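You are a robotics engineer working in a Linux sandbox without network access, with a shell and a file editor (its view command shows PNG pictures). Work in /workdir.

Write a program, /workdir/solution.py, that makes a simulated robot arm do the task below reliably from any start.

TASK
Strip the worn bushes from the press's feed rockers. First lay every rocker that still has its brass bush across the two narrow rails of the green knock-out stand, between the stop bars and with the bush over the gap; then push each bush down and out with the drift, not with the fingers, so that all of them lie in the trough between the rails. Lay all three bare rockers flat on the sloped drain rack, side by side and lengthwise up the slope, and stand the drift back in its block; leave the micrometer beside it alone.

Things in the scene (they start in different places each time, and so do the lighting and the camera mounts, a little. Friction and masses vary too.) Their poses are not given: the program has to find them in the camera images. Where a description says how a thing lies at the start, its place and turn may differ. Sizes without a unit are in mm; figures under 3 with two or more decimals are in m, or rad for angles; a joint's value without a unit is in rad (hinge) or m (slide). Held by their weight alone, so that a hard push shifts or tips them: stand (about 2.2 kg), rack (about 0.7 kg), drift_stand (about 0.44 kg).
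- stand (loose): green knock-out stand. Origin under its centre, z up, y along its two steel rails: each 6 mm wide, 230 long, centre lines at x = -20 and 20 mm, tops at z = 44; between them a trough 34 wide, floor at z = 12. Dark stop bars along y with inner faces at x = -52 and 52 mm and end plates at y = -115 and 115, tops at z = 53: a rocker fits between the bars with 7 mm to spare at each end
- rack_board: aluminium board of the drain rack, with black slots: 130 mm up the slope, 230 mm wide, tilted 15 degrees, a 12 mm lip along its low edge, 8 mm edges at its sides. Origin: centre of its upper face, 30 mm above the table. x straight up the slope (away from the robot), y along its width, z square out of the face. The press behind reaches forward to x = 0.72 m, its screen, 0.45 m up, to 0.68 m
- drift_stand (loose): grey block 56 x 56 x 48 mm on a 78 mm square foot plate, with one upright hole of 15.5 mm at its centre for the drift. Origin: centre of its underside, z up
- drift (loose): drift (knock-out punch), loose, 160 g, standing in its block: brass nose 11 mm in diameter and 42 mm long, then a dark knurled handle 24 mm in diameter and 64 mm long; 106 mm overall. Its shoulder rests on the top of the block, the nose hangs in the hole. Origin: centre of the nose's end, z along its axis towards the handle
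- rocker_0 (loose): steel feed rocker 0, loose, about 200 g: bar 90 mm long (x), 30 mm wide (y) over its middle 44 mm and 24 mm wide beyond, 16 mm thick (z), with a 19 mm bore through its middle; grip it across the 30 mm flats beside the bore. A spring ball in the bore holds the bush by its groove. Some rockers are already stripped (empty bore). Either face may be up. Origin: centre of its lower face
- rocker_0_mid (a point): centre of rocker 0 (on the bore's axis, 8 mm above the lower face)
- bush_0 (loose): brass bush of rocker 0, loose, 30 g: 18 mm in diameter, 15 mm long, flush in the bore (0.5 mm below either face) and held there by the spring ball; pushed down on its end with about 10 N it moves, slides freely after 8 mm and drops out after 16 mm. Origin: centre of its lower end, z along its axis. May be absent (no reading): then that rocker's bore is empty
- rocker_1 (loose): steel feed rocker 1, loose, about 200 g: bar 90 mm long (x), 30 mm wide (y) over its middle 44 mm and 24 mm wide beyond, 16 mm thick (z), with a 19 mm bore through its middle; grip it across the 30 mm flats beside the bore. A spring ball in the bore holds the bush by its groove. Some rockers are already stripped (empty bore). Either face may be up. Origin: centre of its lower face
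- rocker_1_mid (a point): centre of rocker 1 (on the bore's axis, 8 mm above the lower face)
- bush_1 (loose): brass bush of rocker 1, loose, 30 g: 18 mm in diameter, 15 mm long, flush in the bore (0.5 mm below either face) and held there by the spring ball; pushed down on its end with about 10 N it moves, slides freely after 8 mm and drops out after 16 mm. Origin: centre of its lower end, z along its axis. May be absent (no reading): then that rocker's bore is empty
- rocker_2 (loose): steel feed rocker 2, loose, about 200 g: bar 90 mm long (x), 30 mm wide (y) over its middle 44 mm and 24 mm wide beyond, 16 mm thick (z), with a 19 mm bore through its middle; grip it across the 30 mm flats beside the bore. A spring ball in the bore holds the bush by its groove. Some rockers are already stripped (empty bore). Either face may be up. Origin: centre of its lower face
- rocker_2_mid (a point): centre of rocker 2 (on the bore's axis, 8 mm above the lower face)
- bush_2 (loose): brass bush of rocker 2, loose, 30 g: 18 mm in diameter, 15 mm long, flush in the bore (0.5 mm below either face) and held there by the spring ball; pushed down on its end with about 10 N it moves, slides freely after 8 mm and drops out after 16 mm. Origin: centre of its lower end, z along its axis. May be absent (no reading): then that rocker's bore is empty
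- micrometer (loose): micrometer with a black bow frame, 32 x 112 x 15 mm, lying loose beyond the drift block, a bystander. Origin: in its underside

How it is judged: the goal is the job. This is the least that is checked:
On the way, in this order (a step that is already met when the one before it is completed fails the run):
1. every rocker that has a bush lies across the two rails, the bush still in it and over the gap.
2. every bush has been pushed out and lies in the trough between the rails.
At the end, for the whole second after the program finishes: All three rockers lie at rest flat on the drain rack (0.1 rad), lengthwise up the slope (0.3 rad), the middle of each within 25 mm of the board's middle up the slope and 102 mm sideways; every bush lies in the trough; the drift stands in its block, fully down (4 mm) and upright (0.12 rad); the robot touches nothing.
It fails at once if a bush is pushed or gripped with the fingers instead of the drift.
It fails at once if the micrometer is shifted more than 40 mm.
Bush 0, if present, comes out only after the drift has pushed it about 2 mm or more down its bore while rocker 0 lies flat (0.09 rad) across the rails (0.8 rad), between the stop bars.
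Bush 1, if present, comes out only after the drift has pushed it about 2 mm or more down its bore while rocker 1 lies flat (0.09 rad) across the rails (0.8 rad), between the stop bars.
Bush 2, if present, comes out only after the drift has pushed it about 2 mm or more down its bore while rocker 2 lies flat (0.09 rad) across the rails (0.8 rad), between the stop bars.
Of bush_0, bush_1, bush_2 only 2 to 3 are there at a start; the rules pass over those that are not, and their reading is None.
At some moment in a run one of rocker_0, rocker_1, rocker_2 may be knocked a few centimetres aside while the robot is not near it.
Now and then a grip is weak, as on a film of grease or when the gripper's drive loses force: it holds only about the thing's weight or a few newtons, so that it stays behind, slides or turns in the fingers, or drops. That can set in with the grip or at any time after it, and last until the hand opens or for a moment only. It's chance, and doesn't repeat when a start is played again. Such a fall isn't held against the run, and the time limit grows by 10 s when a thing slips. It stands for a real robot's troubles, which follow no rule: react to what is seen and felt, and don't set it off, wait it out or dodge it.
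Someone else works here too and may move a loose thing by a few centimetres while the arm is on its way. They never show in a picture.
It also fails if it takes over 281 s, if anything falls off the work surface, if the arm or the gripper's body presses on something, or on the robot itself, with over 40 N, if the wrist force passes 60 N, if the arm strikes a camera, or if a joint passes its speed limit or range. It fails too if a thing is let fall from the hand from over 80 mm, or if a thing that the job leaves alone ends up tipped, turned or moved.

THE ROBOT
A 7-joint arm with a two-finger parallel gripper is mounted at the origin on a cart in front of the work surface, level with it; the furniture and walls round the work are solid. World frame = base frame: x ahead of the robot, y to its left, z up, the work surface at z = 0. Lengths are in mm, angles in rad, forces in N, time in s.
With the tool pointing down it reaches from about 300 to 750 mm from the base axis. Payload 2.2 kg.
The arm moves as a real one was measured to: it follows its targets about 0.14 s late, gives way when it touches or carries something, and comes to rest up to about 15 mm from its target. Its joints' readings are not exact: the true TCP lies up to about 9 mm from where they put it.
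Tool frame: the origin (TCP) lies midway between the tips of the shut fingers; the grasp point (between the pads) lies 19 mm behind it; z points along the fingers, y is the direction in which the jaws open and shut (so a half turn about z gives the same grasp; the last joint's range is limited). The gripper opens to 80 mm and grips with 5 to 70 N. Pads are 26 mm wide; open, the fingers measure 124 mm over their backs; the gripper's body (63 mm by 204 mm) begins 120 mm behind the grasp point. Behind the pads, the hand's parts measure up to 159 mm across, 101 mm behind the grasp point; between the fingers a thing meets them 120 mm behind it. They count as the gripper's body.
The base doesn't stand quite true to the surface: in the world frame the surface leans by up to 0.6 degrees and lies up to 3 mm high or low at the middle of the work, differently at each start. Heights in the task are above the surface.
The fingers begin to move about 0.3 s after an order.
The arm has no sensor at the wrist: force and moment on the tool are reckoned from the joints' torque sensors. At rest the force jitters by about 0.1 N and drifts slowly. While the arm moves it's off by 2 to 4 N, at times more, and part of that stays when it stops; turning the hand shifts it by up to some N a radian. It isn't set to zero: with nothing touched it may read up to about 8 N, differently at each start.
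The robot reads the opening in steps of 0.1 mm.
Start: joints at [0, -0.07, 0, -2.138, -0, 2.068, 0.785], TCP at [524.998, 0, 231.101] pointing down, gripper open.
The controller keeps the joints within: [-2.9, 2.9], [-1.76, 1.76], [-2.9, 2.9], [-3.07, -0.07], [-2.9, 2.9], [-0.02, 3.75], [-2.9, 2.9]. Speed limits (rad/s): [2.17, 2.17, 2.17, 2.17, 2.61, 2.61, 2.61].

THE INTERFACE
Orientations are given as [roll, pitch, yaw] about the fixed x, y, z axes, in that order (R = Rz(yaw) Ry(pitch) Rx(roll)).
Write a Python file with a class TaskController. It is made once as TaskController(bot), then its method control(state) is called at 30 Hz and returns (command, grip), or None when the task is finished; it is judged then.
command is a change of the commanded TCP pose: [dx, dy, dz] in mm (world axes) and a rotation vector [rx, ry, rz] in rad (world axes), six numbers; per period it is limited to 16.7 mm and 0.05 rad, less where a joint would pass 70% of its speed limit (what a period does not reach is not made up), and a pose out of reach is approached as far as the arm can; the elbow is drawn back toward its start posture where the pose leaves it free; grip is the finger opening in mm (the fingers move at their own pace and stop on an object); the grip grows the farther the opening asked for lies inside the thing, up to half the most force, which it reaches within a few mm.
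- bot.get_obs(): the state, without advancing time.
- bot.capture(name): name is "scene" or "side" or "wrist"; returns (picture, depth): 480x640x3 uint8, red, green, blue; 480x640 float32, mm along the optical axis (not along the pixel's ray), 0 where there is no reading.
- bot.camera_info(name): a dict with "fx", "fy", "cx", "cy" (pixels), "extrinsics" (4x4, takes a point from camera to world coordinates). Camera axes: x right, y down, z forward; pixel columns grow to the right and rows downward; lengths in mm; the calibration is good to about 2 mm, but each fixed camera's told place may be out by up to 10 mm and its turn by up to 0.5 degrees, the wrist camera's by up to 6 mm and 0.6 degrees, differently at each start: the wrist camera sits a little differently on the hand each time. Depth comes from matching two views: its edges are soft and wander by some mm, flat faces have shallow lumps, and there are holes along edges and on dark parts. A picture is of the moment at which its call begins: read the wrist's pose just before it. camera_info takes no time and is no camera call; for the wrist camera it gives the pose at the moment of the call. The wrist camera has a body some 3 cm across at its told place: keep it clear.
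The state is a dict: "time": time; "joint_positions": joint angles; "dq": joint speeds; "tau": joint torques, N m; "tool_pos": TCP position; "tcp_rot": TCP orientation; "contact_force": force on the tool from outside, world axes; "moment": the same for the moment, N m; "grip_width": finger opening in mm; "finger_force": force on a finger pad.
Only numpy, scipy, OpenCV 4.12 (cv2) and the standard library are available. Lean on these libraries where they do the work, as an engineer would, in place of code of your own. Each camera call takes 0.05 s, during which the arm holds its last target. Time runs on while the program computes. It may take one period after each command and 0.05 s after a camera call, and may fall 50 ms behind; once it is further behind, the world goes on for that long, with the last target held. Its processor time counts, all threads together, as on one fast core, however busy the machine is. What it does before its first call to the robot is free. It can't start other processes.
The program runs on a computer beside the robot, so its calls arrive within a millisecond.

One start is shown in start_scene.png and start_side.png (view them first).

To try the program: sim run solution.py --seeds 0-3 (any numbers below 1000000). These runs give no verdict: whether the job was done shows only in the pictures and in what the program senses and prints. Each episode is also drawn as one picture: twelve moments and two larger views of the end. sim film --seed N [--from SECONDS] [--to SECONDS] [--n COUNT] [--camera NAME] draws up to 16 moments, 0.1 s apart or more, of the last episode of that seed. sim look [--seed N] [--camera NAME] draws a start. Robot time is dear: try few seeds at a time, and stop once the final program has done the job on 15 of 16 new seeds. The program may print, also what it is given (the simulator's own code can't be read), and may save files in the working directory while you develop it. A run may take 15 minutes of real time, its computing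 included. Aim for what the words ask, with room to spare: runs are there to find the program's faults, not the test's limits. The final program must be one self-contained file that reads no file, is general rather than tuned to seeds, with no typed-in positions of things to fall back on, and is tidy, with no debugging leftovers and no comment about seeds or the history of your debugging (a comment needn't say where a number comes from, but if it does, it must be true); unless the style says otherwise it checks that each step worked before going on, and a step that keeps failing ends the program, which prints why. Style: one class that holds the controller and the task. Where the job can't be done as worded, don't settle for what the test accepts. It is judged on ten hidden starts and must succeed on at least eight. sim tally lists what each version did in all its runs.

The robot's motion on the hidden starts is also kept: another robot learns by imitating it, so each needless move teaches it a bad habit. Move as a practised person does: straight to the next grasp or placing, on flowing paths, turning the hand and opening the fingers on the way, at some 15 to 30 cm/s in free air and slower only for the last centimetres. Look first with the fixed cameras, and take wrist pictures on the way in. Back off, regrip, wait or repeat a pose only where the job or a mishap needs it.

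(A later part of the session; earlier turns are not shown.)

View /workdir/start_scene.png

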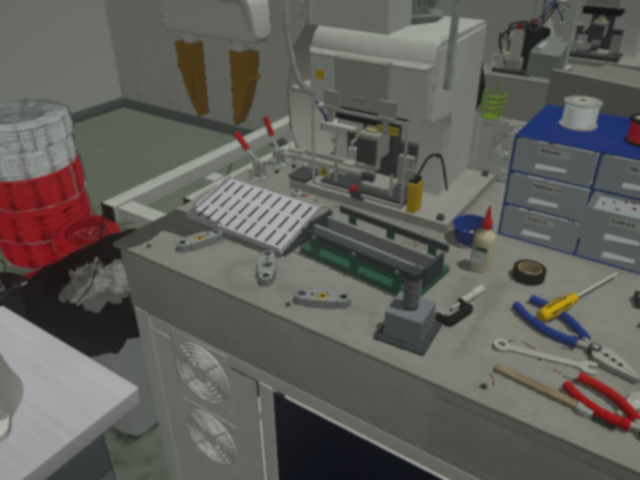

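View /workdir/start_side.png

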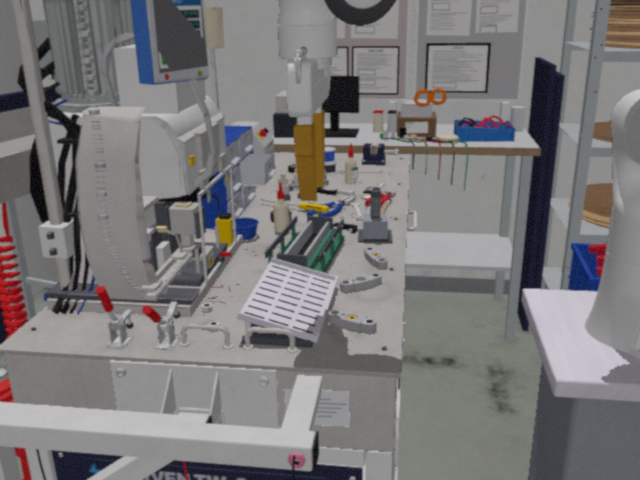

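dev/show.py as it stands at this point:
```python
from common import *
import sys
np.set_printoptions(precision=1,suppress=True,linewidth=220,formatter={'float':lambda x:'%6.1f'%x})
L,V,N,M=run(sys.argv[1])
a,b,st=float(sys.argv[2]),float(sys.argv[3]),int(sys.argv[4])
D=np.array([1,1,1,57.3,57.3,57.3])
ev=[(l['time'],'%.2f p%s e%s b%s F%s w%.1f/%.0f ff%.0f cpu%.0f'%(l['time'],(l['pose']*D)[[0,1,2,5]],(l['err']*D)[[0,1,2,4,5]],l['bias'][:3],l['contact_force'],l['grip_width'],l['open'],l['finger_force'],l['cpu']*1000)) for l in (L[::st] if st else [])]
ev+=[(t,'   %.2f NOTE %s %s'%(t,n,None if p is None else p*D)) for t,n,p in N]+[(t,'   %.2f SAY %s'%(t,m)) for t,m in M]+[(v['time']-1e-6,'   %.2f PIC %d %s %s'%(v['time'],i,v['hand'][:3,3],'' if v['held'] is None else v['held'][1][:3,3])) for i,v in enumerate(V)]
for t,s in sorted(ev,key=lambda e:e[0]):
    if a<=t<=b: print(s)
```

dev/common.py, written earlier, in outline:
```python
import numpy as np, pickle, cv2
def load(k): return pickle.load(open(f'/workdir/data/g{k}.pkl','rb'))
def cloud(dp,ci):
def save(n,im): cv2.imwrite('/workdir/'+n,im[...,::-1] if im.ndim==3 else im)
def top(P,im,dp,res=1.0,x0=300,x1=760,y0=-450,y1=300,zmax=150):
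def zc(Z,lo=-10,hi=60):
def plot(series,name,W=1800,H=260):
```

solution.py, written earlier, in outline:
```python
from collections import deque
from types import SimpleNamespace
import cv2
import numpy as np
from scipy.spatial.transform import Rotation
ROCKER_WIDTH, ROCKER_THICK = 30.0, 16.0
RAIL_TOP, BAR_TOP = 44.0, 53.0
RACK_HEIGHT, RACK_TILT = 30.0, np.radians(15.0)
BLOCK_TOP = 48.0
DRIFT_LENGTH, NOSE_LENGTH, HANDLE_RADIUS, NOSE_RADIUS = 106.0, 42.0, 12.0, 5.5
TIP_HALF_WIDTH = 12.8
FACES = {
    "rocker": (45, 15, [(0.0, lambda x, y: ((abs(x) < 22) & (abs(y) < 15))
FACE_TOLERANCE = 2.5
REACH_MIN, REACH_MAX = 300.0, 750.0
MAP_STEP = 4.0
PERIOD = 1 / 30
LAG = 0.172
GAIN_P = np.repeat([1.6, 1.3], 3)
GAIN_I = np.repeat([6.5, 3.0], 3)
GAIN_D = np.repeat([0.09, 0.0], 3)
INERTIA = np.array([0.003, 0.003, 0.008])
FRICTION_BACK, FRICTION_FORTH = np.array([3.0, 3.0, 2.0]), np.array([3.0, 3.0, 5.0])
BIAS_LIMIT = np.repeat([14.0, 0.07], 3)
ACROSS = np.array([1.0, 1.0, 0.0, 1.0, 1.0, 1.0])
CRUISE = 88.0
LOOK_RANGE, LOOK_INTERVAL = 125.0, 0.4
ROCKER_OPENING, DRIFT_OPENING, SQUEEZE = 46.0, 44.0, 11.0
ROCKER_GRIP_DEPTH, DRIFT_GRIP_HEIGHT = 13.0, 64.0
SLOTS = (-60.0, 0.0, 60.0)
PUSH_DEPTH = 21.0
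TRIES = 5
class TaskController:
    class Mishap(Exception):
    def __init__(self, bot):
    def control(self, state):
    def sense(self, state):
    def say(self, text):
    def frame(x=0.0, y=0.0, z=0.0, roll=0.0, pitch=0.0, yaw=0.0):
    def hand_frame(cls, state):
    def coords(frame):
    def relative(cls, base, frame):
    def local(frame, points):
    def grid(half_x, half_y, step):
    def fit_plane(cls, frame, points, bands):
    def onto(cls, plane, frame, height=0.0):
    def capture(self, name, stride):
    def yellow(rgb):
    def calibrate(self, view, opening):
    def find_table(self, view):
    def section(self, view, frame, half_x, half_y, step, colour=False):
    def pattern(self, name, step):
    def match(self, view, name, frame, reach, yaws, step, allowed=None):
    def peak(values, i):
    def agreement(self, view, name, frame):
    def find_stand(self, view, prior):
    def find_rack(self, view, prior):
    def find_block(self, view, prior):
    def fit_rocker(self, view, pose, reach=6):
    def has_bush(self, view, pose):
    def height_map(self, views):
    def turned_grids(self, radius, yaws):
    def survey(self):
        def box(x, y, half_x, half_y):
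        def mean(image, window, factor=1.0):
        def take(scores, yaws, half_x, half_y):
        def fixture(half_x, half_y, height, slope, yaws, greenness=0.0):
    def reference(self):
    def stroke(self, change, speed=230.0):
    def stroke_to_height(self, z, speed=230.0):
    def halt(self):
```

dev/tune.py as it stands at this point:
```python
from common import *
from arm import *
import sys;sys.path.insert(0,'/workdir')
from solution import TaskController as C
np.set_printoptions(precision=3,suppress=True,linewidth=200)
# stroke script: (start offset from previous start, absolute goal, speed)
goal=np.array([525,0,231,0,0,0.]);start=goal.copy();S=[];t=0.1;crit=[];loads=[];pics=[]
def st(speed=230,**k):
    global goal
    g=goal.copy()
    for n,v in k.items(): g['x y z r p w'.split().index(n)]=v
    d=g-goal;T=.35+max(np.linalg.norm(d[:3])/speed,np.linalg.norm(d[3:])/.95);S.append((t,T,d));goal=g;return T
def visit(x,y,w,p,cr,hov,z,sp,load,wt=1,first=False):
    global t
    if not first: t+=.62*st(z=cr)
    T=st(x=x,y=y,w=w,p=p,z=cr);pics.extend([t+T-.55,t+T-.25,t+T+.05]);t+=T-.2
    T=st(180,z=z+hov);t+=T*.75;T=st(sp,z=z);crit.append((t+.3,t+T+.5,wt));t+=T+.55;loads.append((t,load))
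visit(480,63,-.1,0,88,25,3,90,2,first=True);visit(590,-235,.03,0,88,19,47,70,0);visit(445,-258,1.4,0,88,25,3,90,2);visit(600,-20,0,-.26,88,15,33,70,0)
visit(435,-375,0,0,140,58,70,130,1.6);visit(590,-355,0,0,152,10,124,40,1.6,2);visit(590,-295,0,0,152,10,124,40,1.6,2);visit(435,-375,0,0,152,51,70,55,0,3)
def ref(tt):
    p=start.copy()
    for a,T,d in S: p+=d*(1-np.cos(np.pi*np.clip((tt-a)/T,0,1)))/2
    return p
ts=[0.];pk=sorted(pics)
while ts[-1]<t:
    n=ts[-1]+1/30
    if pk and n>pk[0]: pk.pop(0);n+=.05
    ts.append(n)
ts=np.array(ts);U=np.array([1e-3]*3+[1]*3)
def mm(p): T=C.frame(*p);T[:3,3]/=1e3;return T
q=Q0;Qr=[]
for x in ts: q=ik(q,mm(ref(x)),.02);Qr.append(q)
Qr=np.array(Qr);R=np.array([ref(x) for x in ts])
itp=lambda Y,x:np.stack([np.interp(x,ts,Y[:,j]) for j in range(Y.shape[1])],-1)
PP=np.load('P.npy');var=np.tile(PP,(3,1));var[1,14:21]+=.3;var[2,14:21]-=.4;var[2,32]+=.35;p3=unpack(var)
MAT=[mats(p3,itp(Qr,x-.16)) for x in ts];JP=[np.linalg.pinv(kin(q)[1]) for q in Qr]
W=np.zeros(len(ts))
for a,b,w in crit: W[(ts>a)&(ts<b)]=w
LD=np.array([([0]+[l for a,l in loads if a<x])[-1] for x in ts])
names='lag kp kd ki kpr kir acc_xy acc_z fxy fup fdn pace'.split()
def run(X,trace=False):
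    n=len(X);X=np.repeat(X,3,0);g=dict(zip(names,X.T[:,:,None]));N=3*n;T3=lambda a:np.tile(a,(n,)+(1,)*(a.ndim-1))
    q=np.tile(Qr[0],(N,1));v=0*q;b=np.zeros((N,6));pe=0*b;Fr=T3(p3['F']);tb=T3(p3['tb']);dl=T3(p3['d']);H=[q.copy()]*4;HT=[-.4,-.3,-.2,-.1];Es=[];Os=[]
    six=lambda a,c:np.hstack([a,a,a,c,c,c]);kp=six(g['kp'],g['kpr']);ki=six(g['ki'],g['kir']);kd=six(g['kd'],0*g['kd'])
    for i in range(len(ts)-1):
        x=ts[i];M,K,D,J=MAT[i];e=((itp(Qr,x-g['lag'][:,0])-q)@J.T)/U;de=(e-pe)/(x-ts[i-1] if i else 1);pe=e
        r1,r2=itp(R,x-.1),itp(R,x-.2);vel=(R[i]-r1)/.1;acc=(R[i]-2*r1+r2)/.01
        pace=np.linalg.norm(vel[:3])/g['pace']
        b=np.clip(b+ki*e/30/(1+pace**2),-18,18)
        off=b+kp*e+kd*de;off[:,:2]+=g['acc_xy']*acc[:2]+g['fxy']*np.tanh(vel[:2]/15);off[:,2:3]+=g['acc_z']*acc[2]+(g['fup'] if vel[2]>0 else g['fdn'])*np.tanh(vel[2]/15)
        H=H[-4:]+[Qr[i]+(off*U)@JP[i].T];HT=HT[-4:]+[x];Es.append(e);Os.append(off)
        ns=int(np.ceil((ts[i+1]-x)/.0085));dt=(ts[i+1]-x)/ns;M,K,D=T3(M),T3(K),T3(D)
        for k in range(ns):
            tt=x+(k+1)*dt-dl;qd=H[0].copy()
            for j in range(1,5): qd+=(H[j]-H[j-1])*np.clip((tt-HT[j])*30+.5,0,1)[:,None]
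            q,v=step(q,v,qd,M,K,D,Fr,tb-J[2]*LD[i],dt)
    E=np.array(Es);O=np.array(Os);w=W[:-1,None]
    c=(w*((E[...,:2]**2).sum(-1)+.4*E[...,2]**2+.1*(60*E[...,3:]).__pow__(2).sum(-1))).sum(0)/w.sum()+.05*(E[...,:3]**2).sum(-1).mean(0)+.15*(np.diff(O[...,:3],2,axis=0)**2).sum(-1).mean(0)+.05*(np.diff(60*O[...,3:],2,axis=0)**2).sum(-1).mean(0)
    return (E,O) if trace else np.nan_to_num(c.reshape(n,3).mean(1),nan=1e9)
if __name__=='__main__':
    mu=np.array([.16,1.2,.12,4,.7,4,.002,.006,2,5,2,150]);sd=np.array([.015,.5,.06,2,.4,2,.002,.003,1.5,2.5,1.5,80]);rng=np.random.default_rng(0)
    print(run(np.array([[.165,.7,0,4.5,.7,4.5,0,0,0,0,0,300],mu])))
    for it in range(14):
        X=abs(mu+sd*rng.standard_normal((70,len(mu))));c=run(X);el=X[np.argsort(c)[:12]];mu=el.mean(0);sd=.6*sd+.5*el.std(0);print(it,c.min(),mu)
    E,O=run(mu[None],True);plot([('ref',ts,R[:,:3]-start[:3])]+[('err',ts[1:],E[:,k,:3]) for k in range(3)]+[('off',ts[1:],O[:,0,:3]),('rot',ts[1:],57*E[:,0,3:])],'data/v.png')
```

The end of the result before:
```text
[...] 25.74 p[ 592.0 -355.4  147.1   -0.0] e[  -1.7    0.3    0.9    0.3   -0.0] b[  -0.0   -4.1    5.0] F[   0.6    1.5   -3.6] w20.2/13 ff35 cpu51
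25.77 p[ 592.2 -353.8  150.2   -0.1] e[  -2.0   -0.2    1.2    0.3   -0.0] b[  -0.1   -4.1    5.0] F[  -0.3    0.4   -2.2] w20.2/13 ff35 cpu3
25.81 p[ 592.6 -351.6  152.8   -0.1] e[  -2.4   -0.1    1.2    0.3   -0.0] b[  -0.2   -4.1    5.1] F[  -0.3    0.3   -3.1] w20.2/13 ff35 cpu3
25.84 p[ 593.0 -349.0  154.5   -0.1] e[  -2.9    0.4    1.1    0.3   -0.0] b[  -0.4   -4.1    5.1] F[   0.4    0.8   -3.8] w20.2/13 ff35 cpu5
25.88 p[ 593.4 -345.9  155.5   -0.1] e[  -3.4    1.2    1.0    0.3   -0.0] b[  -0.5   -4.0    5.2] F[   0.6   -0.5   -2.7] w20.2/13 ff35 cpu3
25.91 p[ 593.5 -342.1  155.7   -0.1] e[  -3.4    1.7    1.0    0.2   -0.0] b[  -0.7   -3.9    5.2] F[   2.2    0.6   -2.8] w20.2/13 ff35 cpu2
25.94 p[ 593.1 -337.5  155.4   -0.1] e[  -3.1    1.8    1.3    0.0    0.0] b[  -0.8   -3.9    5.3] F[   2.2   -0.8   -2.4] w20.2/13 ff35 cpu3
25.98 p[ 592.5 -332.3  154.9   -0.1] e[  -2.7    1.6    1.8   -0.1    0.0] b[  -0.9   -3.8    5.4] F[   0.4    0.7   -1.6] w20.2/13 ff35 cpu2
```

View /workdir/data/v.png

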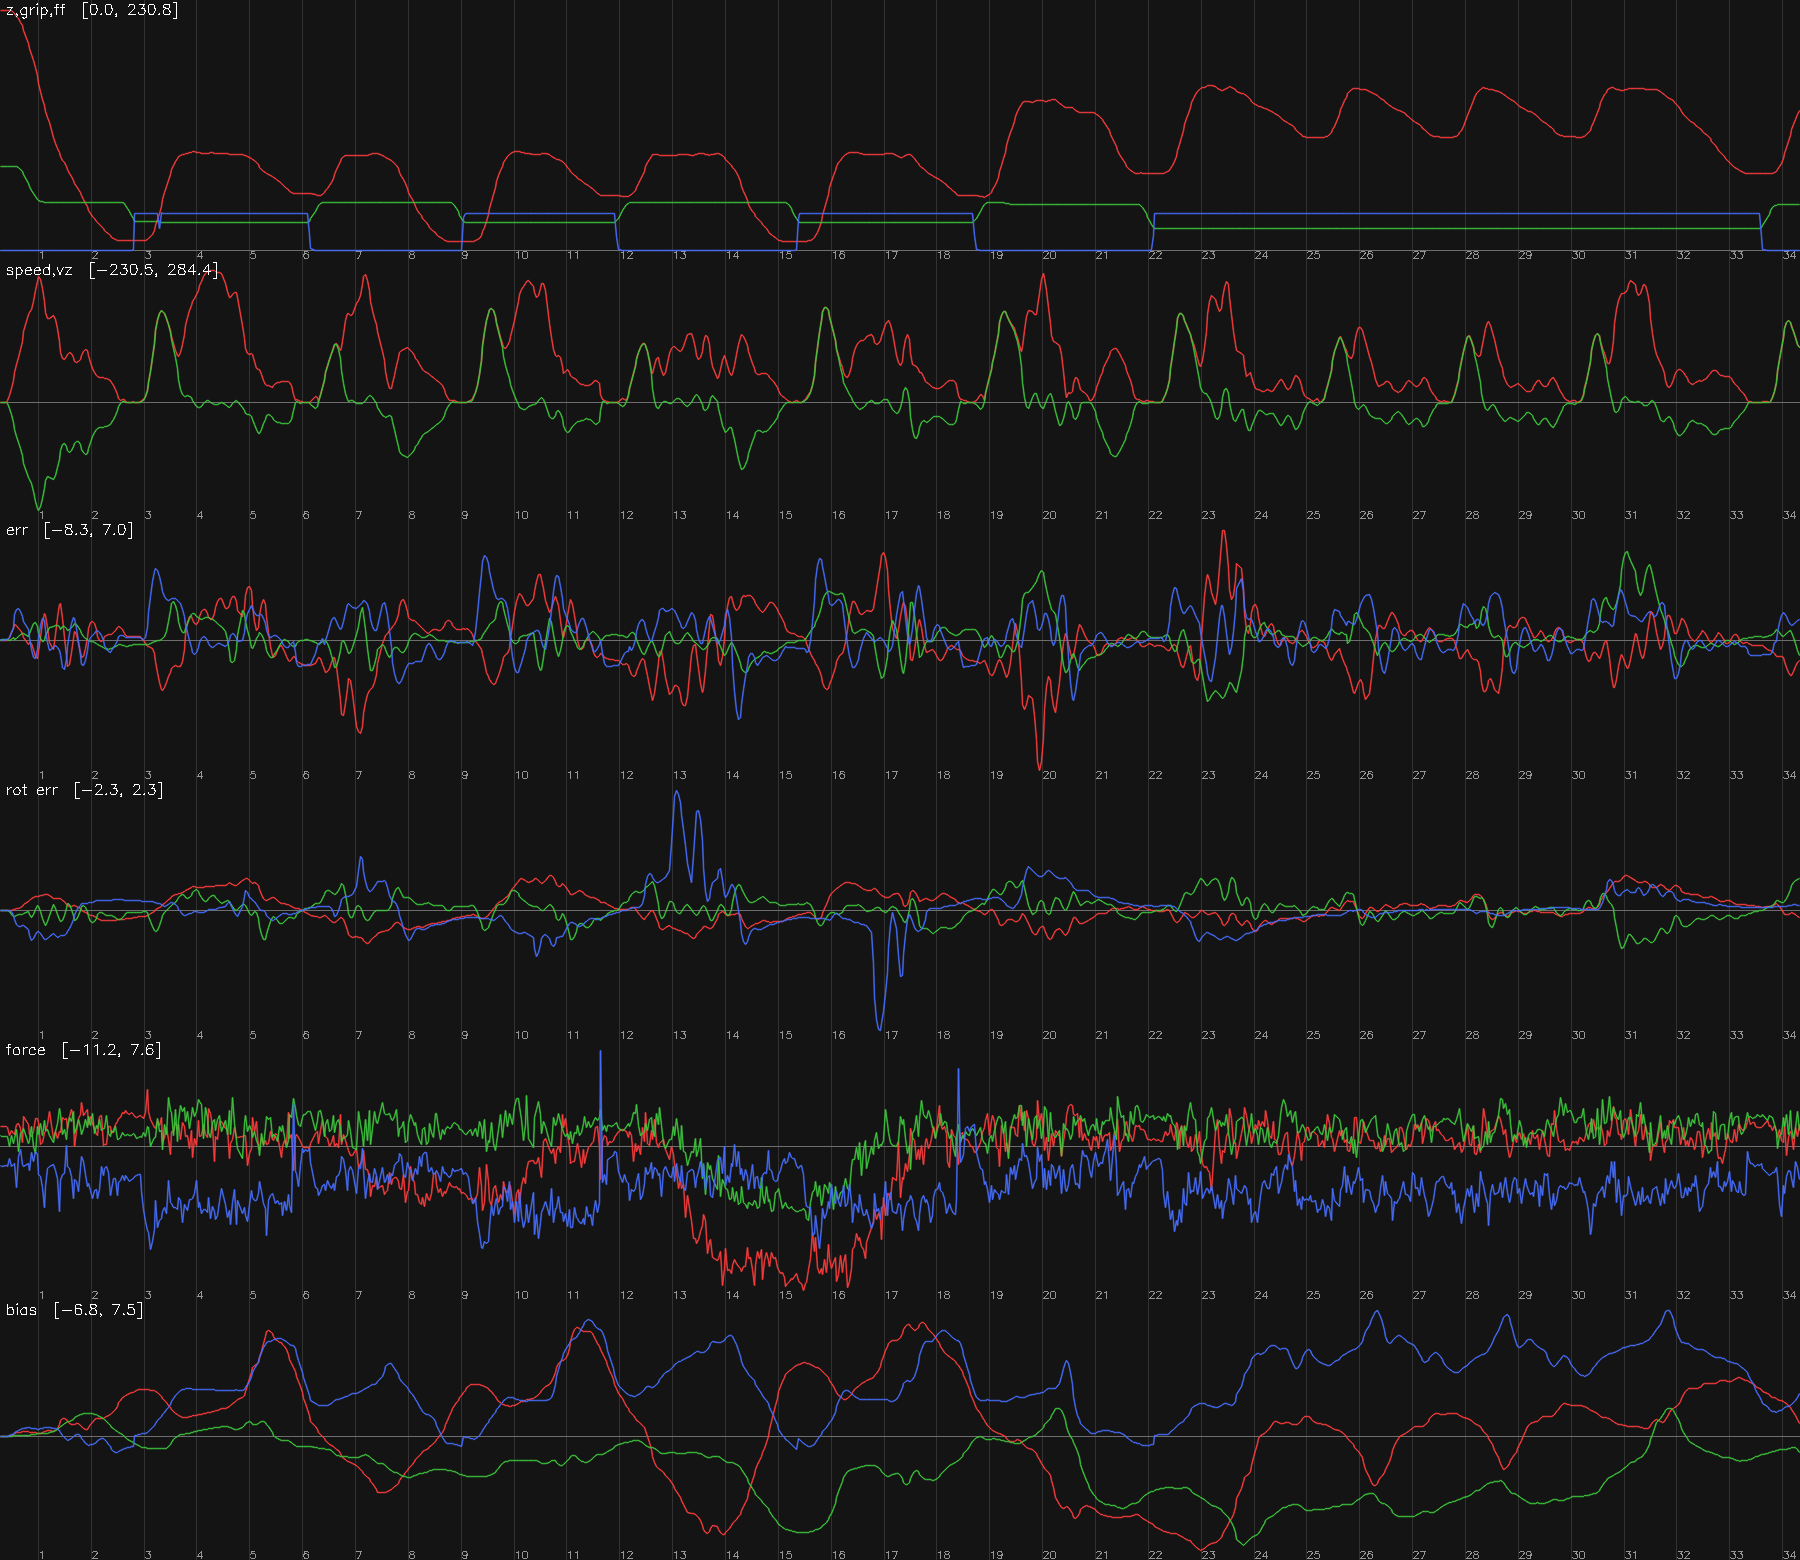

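```bash
cd /workdir/dev; python3 show.py 1 3.1 3.5 1; cat > z.py <<'E'
from common import *
L,V,N,M=run(1);rows=[]
for i in (21,22,23,25,28,29):
    v=V[i];a=cv2.resize(v['rgb'][190:400,270:450],None,fx=3,fy=3,interpolation=cv2.INTER_CUBIC);a=(255*(a/255.)**.65).astype('u1')
    d=v['depth'][190:400,270:450];b=cv2.resize(zc(np.where(d>0,320-d,-99),0,180),None,fx=3,fy=3,interpolation=cv2.INTER_NEAREST)
    rows.append(np.hstack([a,b]))
save('data/v2.png',np.vstack([np.hstack(rows[i:i+2]) for i in (0,2,4)]))
E
python3 z.py
```

View /workdir/data/v2.png

```text
3.12 p[ 481.5   65.8   12.7   -5.6] e[  -0.5   -0.2    2.8   -0.2    0.2] b[   2.7   -0.7    0.4] F[   2.1   -0.0   -8.0] w27.7/19 ff35 cpu2
3.16 p[ 481.6   65.7   15.4   -5.6] e[  -0.5   -0.2    3.8   -0.3    0.2] b[   2.7   -0.7    0.5] F[   1.8    0.4   -7.4] w27.7/19 ff35 cpu2
3.19 p[ 481.9   65.7   19.1   -5.6] e[  -0.8   -0.1    4.4   -0.4    0.2] b[   2.7   -0.8    0.6] F[   1.5    0.7   -6.5] w27.7/19 ff35 cpu2
3.23 p[ 482.4   65.7   23.8   -5.6] e[  -1.4   -0.1    4.6   -0.4    0.1] b[   2.7   -0.8    0.8] F[   1.4    0.7   -4.2] w27.7/19 ff35 cpu3
3.26 p[ 483.1   65.6   29.4   -5.6] e[  -2.1   -0.1    4.4   -0.4    0.1] b[   2.6   -0.8    0.9] F[   2.1    2.2   -6.3] w27.0/19 ff35 cpu2
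3.29 p[ 483.7   65.6   35.5   -5.5] e[  -2.7   -0.0    4.0   -0.3    0.1] b[   2.5   -0.8    1.1] F[   1.6    1.2   -5.7] w27.6/19 ff20 cpu5
3.33 p[ 484.2   65.6   42.1   -5.5] e[  -3.2    0.0    3.5   -0.2    0.1] b[   2.4   -0.8    1.2] F[   2.3    1.3   -5.6] w26.7/19 ff36 cpu3
3.36 p[ 484.2   65.5   48.7   -5.5] e[  -3.2    0.1    3.1   -0.1    0.1] b[   2.3   -0.8    1.3] F[   0.3   -0.2   -5.0] w26.4/19 ff35 cpu4
3.39 p[ 484.1   65.3   55.1   -5.5] e[  -3.0    0.2    2.8   -0.0    0.1] b[   2.1   -0.7    1.4] F[   0.7    1.7   -4.7] w26.3/19 ff35 cpu2
3.42 p[ 483.7   65.0   61.3   -5.5] e[  -2.7    0.5    2.6    0.0    0.1] b[   2.0   -0.7    1.6] F[   1.5    1.0   -5.2] w26.3/19 ff35 cpu3
3.46 p[ 483.4   64.4   67.1   -5.5] e[  -2.4    1.2    2.5    0.0    0.1] b[   1.8   -0.6    1.7] F[   0.6    3.9   -2.7] w26.3/19 ff35 cpu3
3.49 p[ 483.2   63.5   72.4   -5.6] e[  -2.1    1.9    2.6    0.1    0.1] b[   1.7   -0.5    1.9] F[  -0.6    2.8   -4.3] w26.3/19 ff35 cpu3
```

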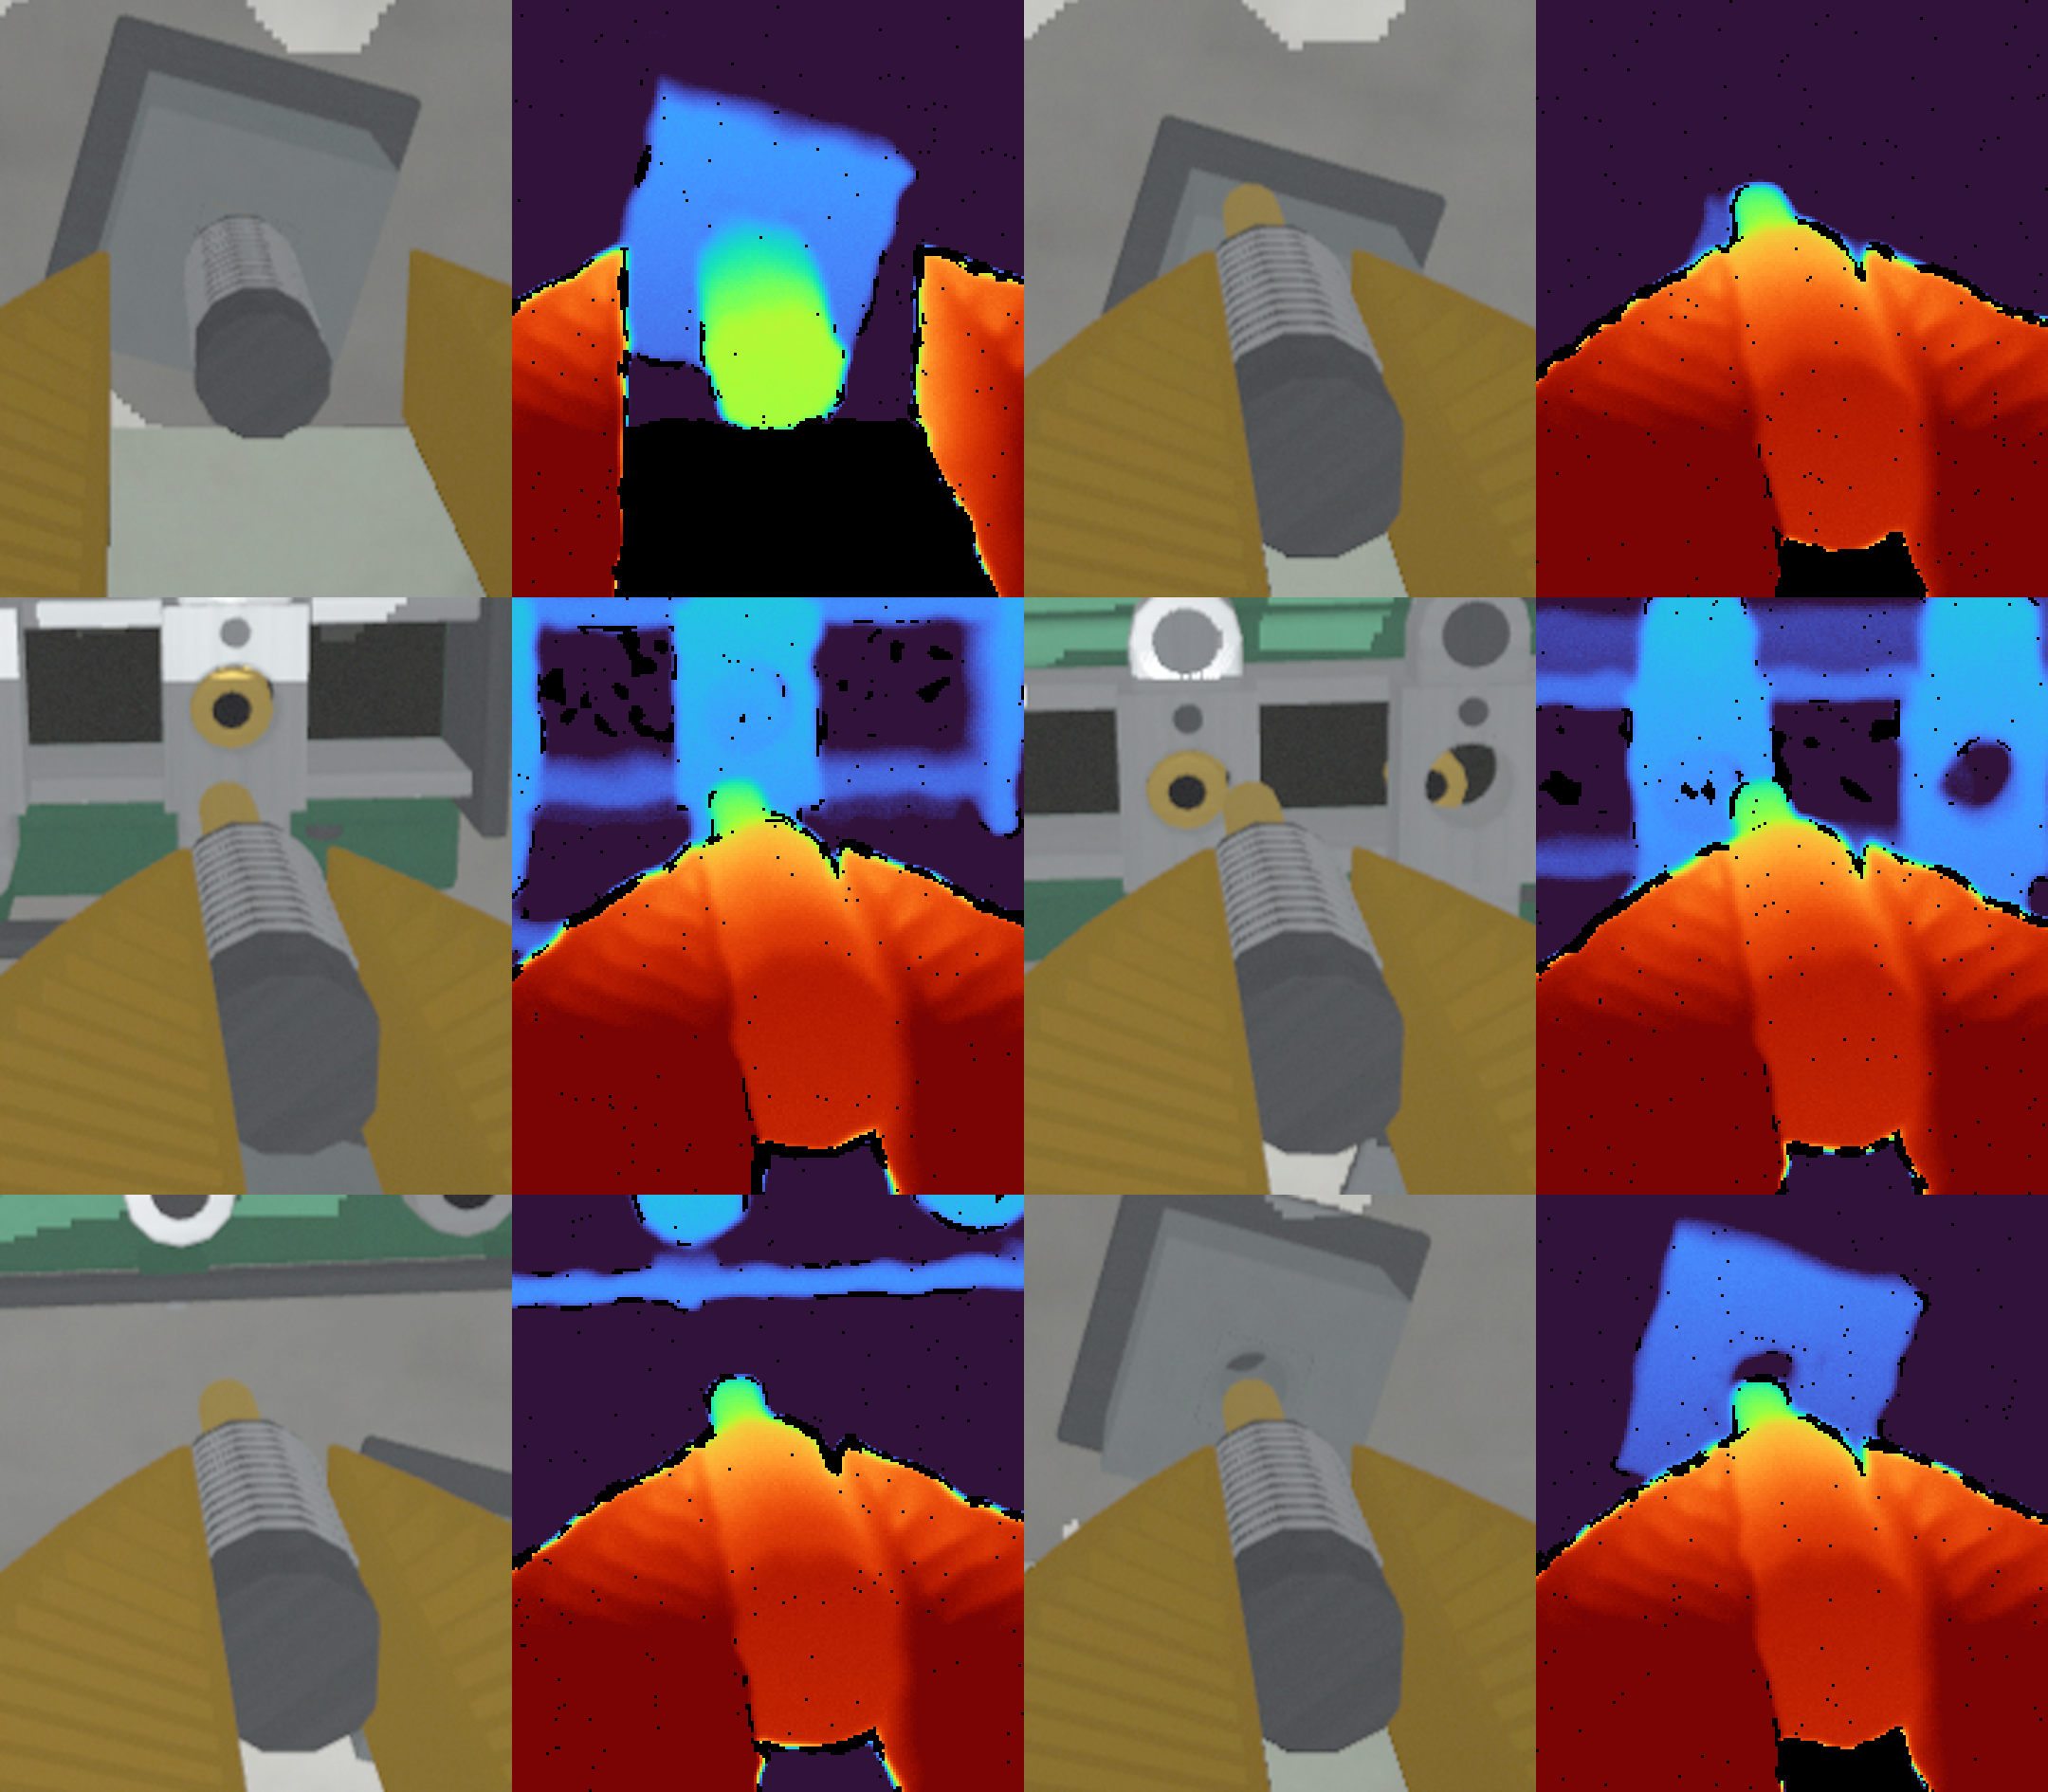

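```bash
cd /workdir/dev; cat > off.py <<'E'
from common import *
import sys,time;sys.path.insert(0,'/workdir')
from solution import *
from types import SimpleNamespace as NS
np.set_printoptions(precision=2,suppress=True,linewidth=200)
C=TaskController
def view(v,stride=4):
    w=NS(**v);d=w.depth;vv,u=np.nonzero(d[::stride,::stride]>0);vv=vv*stride;u=u*stride
    w.points=(np.c_[u,vv,0*u+1]@np.linalg.inv(w.lens).T*d[vv,u,None])@w.camera[:3,:3].T+w.camera[:3,3];w.colours=w.rgb[vv,u];return w
E
cat > t4.py <<'E'
from off import *
from scipy.optimize import least_squares
c=C(None);L,V,N,M=run(1)
def sdf(p):
    r=np.hypot(p[:,0],p[:,1]);z=p[:,2]
    def cyl(R,a,b):
        dr,dz=r-R,abs(z-(a+b)/2)-(b-a)/2;return np.hypot(dr.clip(0),dz.clip(0))+np.maximum(dr,dz).clip(max=0)
    return np.minimum(cyl(5.5,0,50),cyl(12,42,106))
im=np.zeros((800,900,3),'u1')
for k,i in enumerate((22,23,24,25,27,28,29)):
  for stride in(4,2):
    w=view(V[i],stride);p=c.local(w.hand,w.points);m=(abs(p[:,1])<4.5)&(abs(p[:,0])<40)&(p[:,2]>-75)&(p[:,2]<80);p=p[m]
    t=time.process_time();r=least_squares(lambda x:sdf(c.local(c.frame(x[0],0,0,pitch=x[2])@c.frame(z=x[1]),p)),[0,-60,0],loss='cauchy',f_scale=.6,x_scale=[1,1,.02]);F=c.frame(r.x[0],0,0,pitch=r.x[2])@c.frame(z=r.x[1])
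    print(i,len(p),r.x,F[:3,3],(abs(r.fun)<1.2).mean(),'%.3f'%(time.process_time()-t),end=' ')
  if k in(0,6): im[(400-p[:,2]*5).astype(int).clip(0,799),(200+k*70+p[:,0]*5).astype(int)]=255
  h,rgb=c.section(w,w.hand@F,12,12,.1,True);y=c.yellow(rgb)
  xs=np.array([(np.flatnonzero(y[:,j]).max()-120)/10 if y[:,j].any() else np.nan for j in(80,100,120,140,160)]);print('rim',xs-np.sqrt(5.5**2-np.array([-4,-2,0,2,4])**2))
w=view(V[4],1);p=c.local(w.hand,w.points);wd=w.width/2
for z in range(5,100,10):
    m=(abs(p[:,2]-z)<1)&(p[:,0]>9)&(p[:,0]<20)&(p[:,1]>wd-2)&(p[:,1]<90)
    if m.sum(): print(z,np.percentile(p[m,1]-wd,98).round(1),np.median(p[m,0]).round(1))
for i in(20,21,29):
    w=view(V[i]);b=c.find_block(w,V[i]['things']['the block']);print(i,None if b is None else c.coords(b@c.frame(z=48)))
print([c.coords(v['things']['the drift']) for v in V[21:23]],[l['pose'] for l in L if abs(l['time']-22.1)<.02 or abs(l['time']-33.4)<.02])
save('data/v.png',im)
E
OPENBLAS_NUM_THREADS=1 python3 t4.py
```

View /workdir/data/v.png

```text
22 195 [ -0.35 -63.6   -0.01] [  0.26   0.   -63.6 ] 0.9282051282051282 0.018 22 766 [ -0.34 -63.63  -0.01] [  0.17   0.   -63.63] 0.943864229765013 0.030 rim [-0.87 -0.72 -0.7  -0.72 -0.57]
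23 197 [ -0.33 -63.73  -0.  ] [ -0.03   0.   -63.73] 0.9441624365482234 0.020 23 781 [ -0.31 -63.7   -0.  ] [ -0.02   0.   -63.7 ] 0.9462227912932138 0.022 rim [-0.87  6.88  6.5  -0.72 -0.67]
24 254 [ -0.03 -63.79  -0.01] [  0.74   0.   -63.79] 0.7086614173228346 0.016 24 1004 [ -0.03 -63.75  -0.01] [  0.84   0.   -63.75] 0.7181274900398407 0.022 rim [-1.07 -0.12  0.3   0.68  1.33]
25 198 [ -0.32 -63.62  -0.01] [  0.27   0.   -63.62] 0.9343434343434344 0.016 25 784 [ -0.35 -63.66  -0.01] [  0.21   0.   -63.66] 0.9362244897959183 0.018 rim [-0.47 -0.42 -1.   -0.92 -0.77]
27 197 [ -0.49 -63.59  -0.01] [  0.     0.   -63.59] 0.9593908629441624 0.020 27 783 [ -0.49 -63.67  -0.01] [ -0.16   0.   -63.67] 0.9540229885057471 0.022 rim [ 0.03 -0.02 -0.7  -0.62 -0.27]
28 199 [ -0.33 -63.71  -0.01] [  0.06   0.   -63.71] 0.964824120603015 0.019 28 780 [ -0.3  -63.63  -0.01] [  0.25   0.   -63.63] 0.9474358974358974 0.024 rim [-0.97 -1.02 -1.   -0.82 -0.67]
29 200 [ -0.12 -63.51  -0.01] [  0.8    0.   -63.51] 0.92 0.015 29 783 [ -0.15 -63.62  -0.01] [  0.55   0.   -63.61] 0.9425287356321839 0.018 rim [-1.37 -1.22 -1.3  -1.12 -1.07]
5 8.1 12.0
15 13.0 11.8
25 14.8 11.8
35 22.6 11.5
45 24.3 12.0
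55 26.5 12.1
65 28.6 12.2
75 32.1 12.3
85 36.9 12.5
95 34.3 12.4
20 [ 435.66 -375.18   52.44    0.     -0.     -0.27]
21 [ 434.24 -374.31   51.87    0.      0.     -0.26]
29 [ 434.01 -374.22   51.92    0.      0.     -0.26]
[array([ 439.95, -370.06,    8.39,    0.01,   -0.01,   -0.  ]), array([ 433.57, -373.92,    9.87,    0.  ,   -0.  ,   -0.  ])] [array([ 433.88, -374.34,   73.74,    0.  ,   -0.  ,   -0.  ]), array([ 434.85, -374.74,   73.78,    0.  ,    0.  ,   -0.  ])]
```

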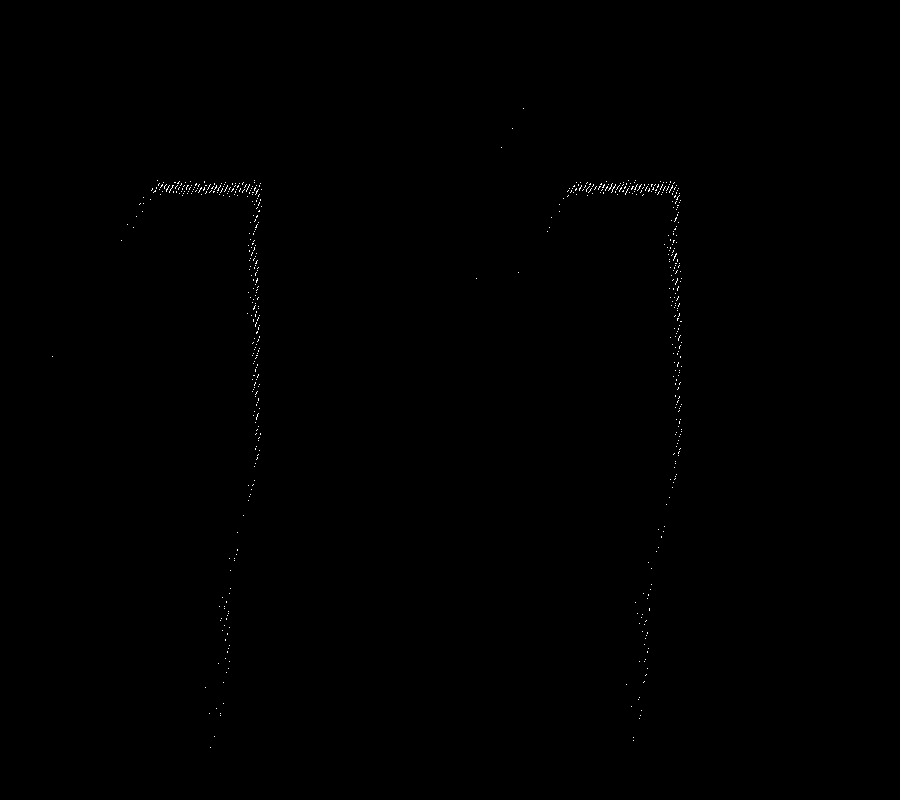

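```bash
cd /workdir/dev; OPENBLAS_NUM_THREADS=1 python3 fit2.py 1 | sed -n '1p;14,15p'; python3 - <<'E'
s=open('tune.py').read()
s=s.replace("    return (E,O) if trace","    c=c+4*(np.diff(E[...,:3],2,axis=0)**2).sum(-1).mean(0)+1.0*(np.diff(E[...,:3],1,axis=0)**2).sum(-1).mean(0)\n    return (E,O) if trace")
s=s.replace("pics.extend([t+T-.55,t+T-.25,t+T+.05])","pics.extend([t+T-.6,t+T-.1])")
s=s.replace("mu=np.array([.16,1.2,.12,4,.7,4,.002,.006,2,5,2,150])","mu=np.array([.172,1.6,.09,6.5,1.3,3,.003,.008,3,5,2,75])").replace("2.5,1.5,80]","2.5,1.5,30]")
open('tune.py','w').write(s)
E
OPENBLAS_NUM_THREADS=1 python3 tune.py
```

```text
0 [0.639 0.777 0.936 0.261 0.303 0.176]
13 [0.625 0.621 0.847 0.223 0.29  0.173]
{'Kq': array([45.75 , 23.348, 70.773, 23.407, 25.889, 22.912, 12.734]), 'Dq': array([ 8.684,  5.318, 10.194,  5.191,  2.87 ,  2.119,  1.436]), 'F': array([1.003, 1.207, 0.501, 0.863, 0.732, 0.378, 0.494]), 'Kx': array([338.188, 338.188, 338.188,  18.15 ,  18.15 ,  18.15 ]), 'Dx': array([34.095, 34.095, 34.095,  2.708,  2.708,  2.708]), 'arm': array([0.055, 0.032, 0.071, 0.082, 0.034, 0.012, 0.053]), 'd': np.float64(0.03047994928050272), 'tb': array([ 0.676,  0.862, -0.422, -0.246,  0.017, -0.021, -0.088])}
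[12.214  3.028]
0 3.0922005855239205 [ 0.174  1.688  0.09   6.203  1.309  2.404  0.002  0.008  3.191  4.759  1.972 73.497]
1 3.096979270391261 [ 0.169  1.808  0.084  6.203  1.377  3.034  0.003  0.008  3.7    4.832  2.636 77.11 ]
2 2.9920812160283212 [ 0.159  1.885  0.08   5.365  1.478  2.91   0.003  0.01   3.935  5.271  2.914 83.391]
3 3.129520447383868 [ 0.16   1.784  0.078  6.46   1.476  3.343  0.003  0.01   4.261  5.679  3.169 81.026]
4 3.0601848216040293 [ 0.158  1.787  0.075  7.028  1.461  3.137  0.003  0.01   4.64   7.015  2.997 69.814]
5 3.0381833450479636 [ 0.153  1.856  0.079  7.204  1.472  4.069  0.003  0.01   5.503  8.231  2.62  56.926]
6 2.9354059163570643 [ 0.152  1.719  0.075  7.225  1.341  4.88   0.003  0.011  5.407  7.909  2.456 59.184]
7 2.9613985218683676 [ 0.156  1.733  0.083  7.64   1.486  5.133  0.003  0.012  5.453  7.814  2.235 65.828]
8 2.9134805353882736 [ 0.153  1.739  0.081  8.463  1.475  5.165  0.002  0.012  5.317  6.956  2.306 54.713]
9 2.983561242209356 [ 0.153  1.835  0.079  8.346  1.563  5.038  0.003  0.012  5.002  6.787  1.818 49.26 ]
10 2.859920939602967 [ 0.156  1.763  0.077  8.732  1.532  4.404  0.003  0.011  4.515  7.483  2.175 51.546]
11 2.885295057867078 [ 0.158  1.778  0.075  8.051  1.624  5.059  0.003  0.011  4.481  6.963  2.228 50.333]
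12 2.8032208824371936 [ 0.159  1.745  0.07   8.56   1.594  4.81   0.003  0.011  4.034  7.162  1.991 51.522]
13 2.84101196390878 [ 0.153  1.779  0.071  8.296  1.63   4.64   0.004  0.011  4.098  7.174  2.129 49.425]
```

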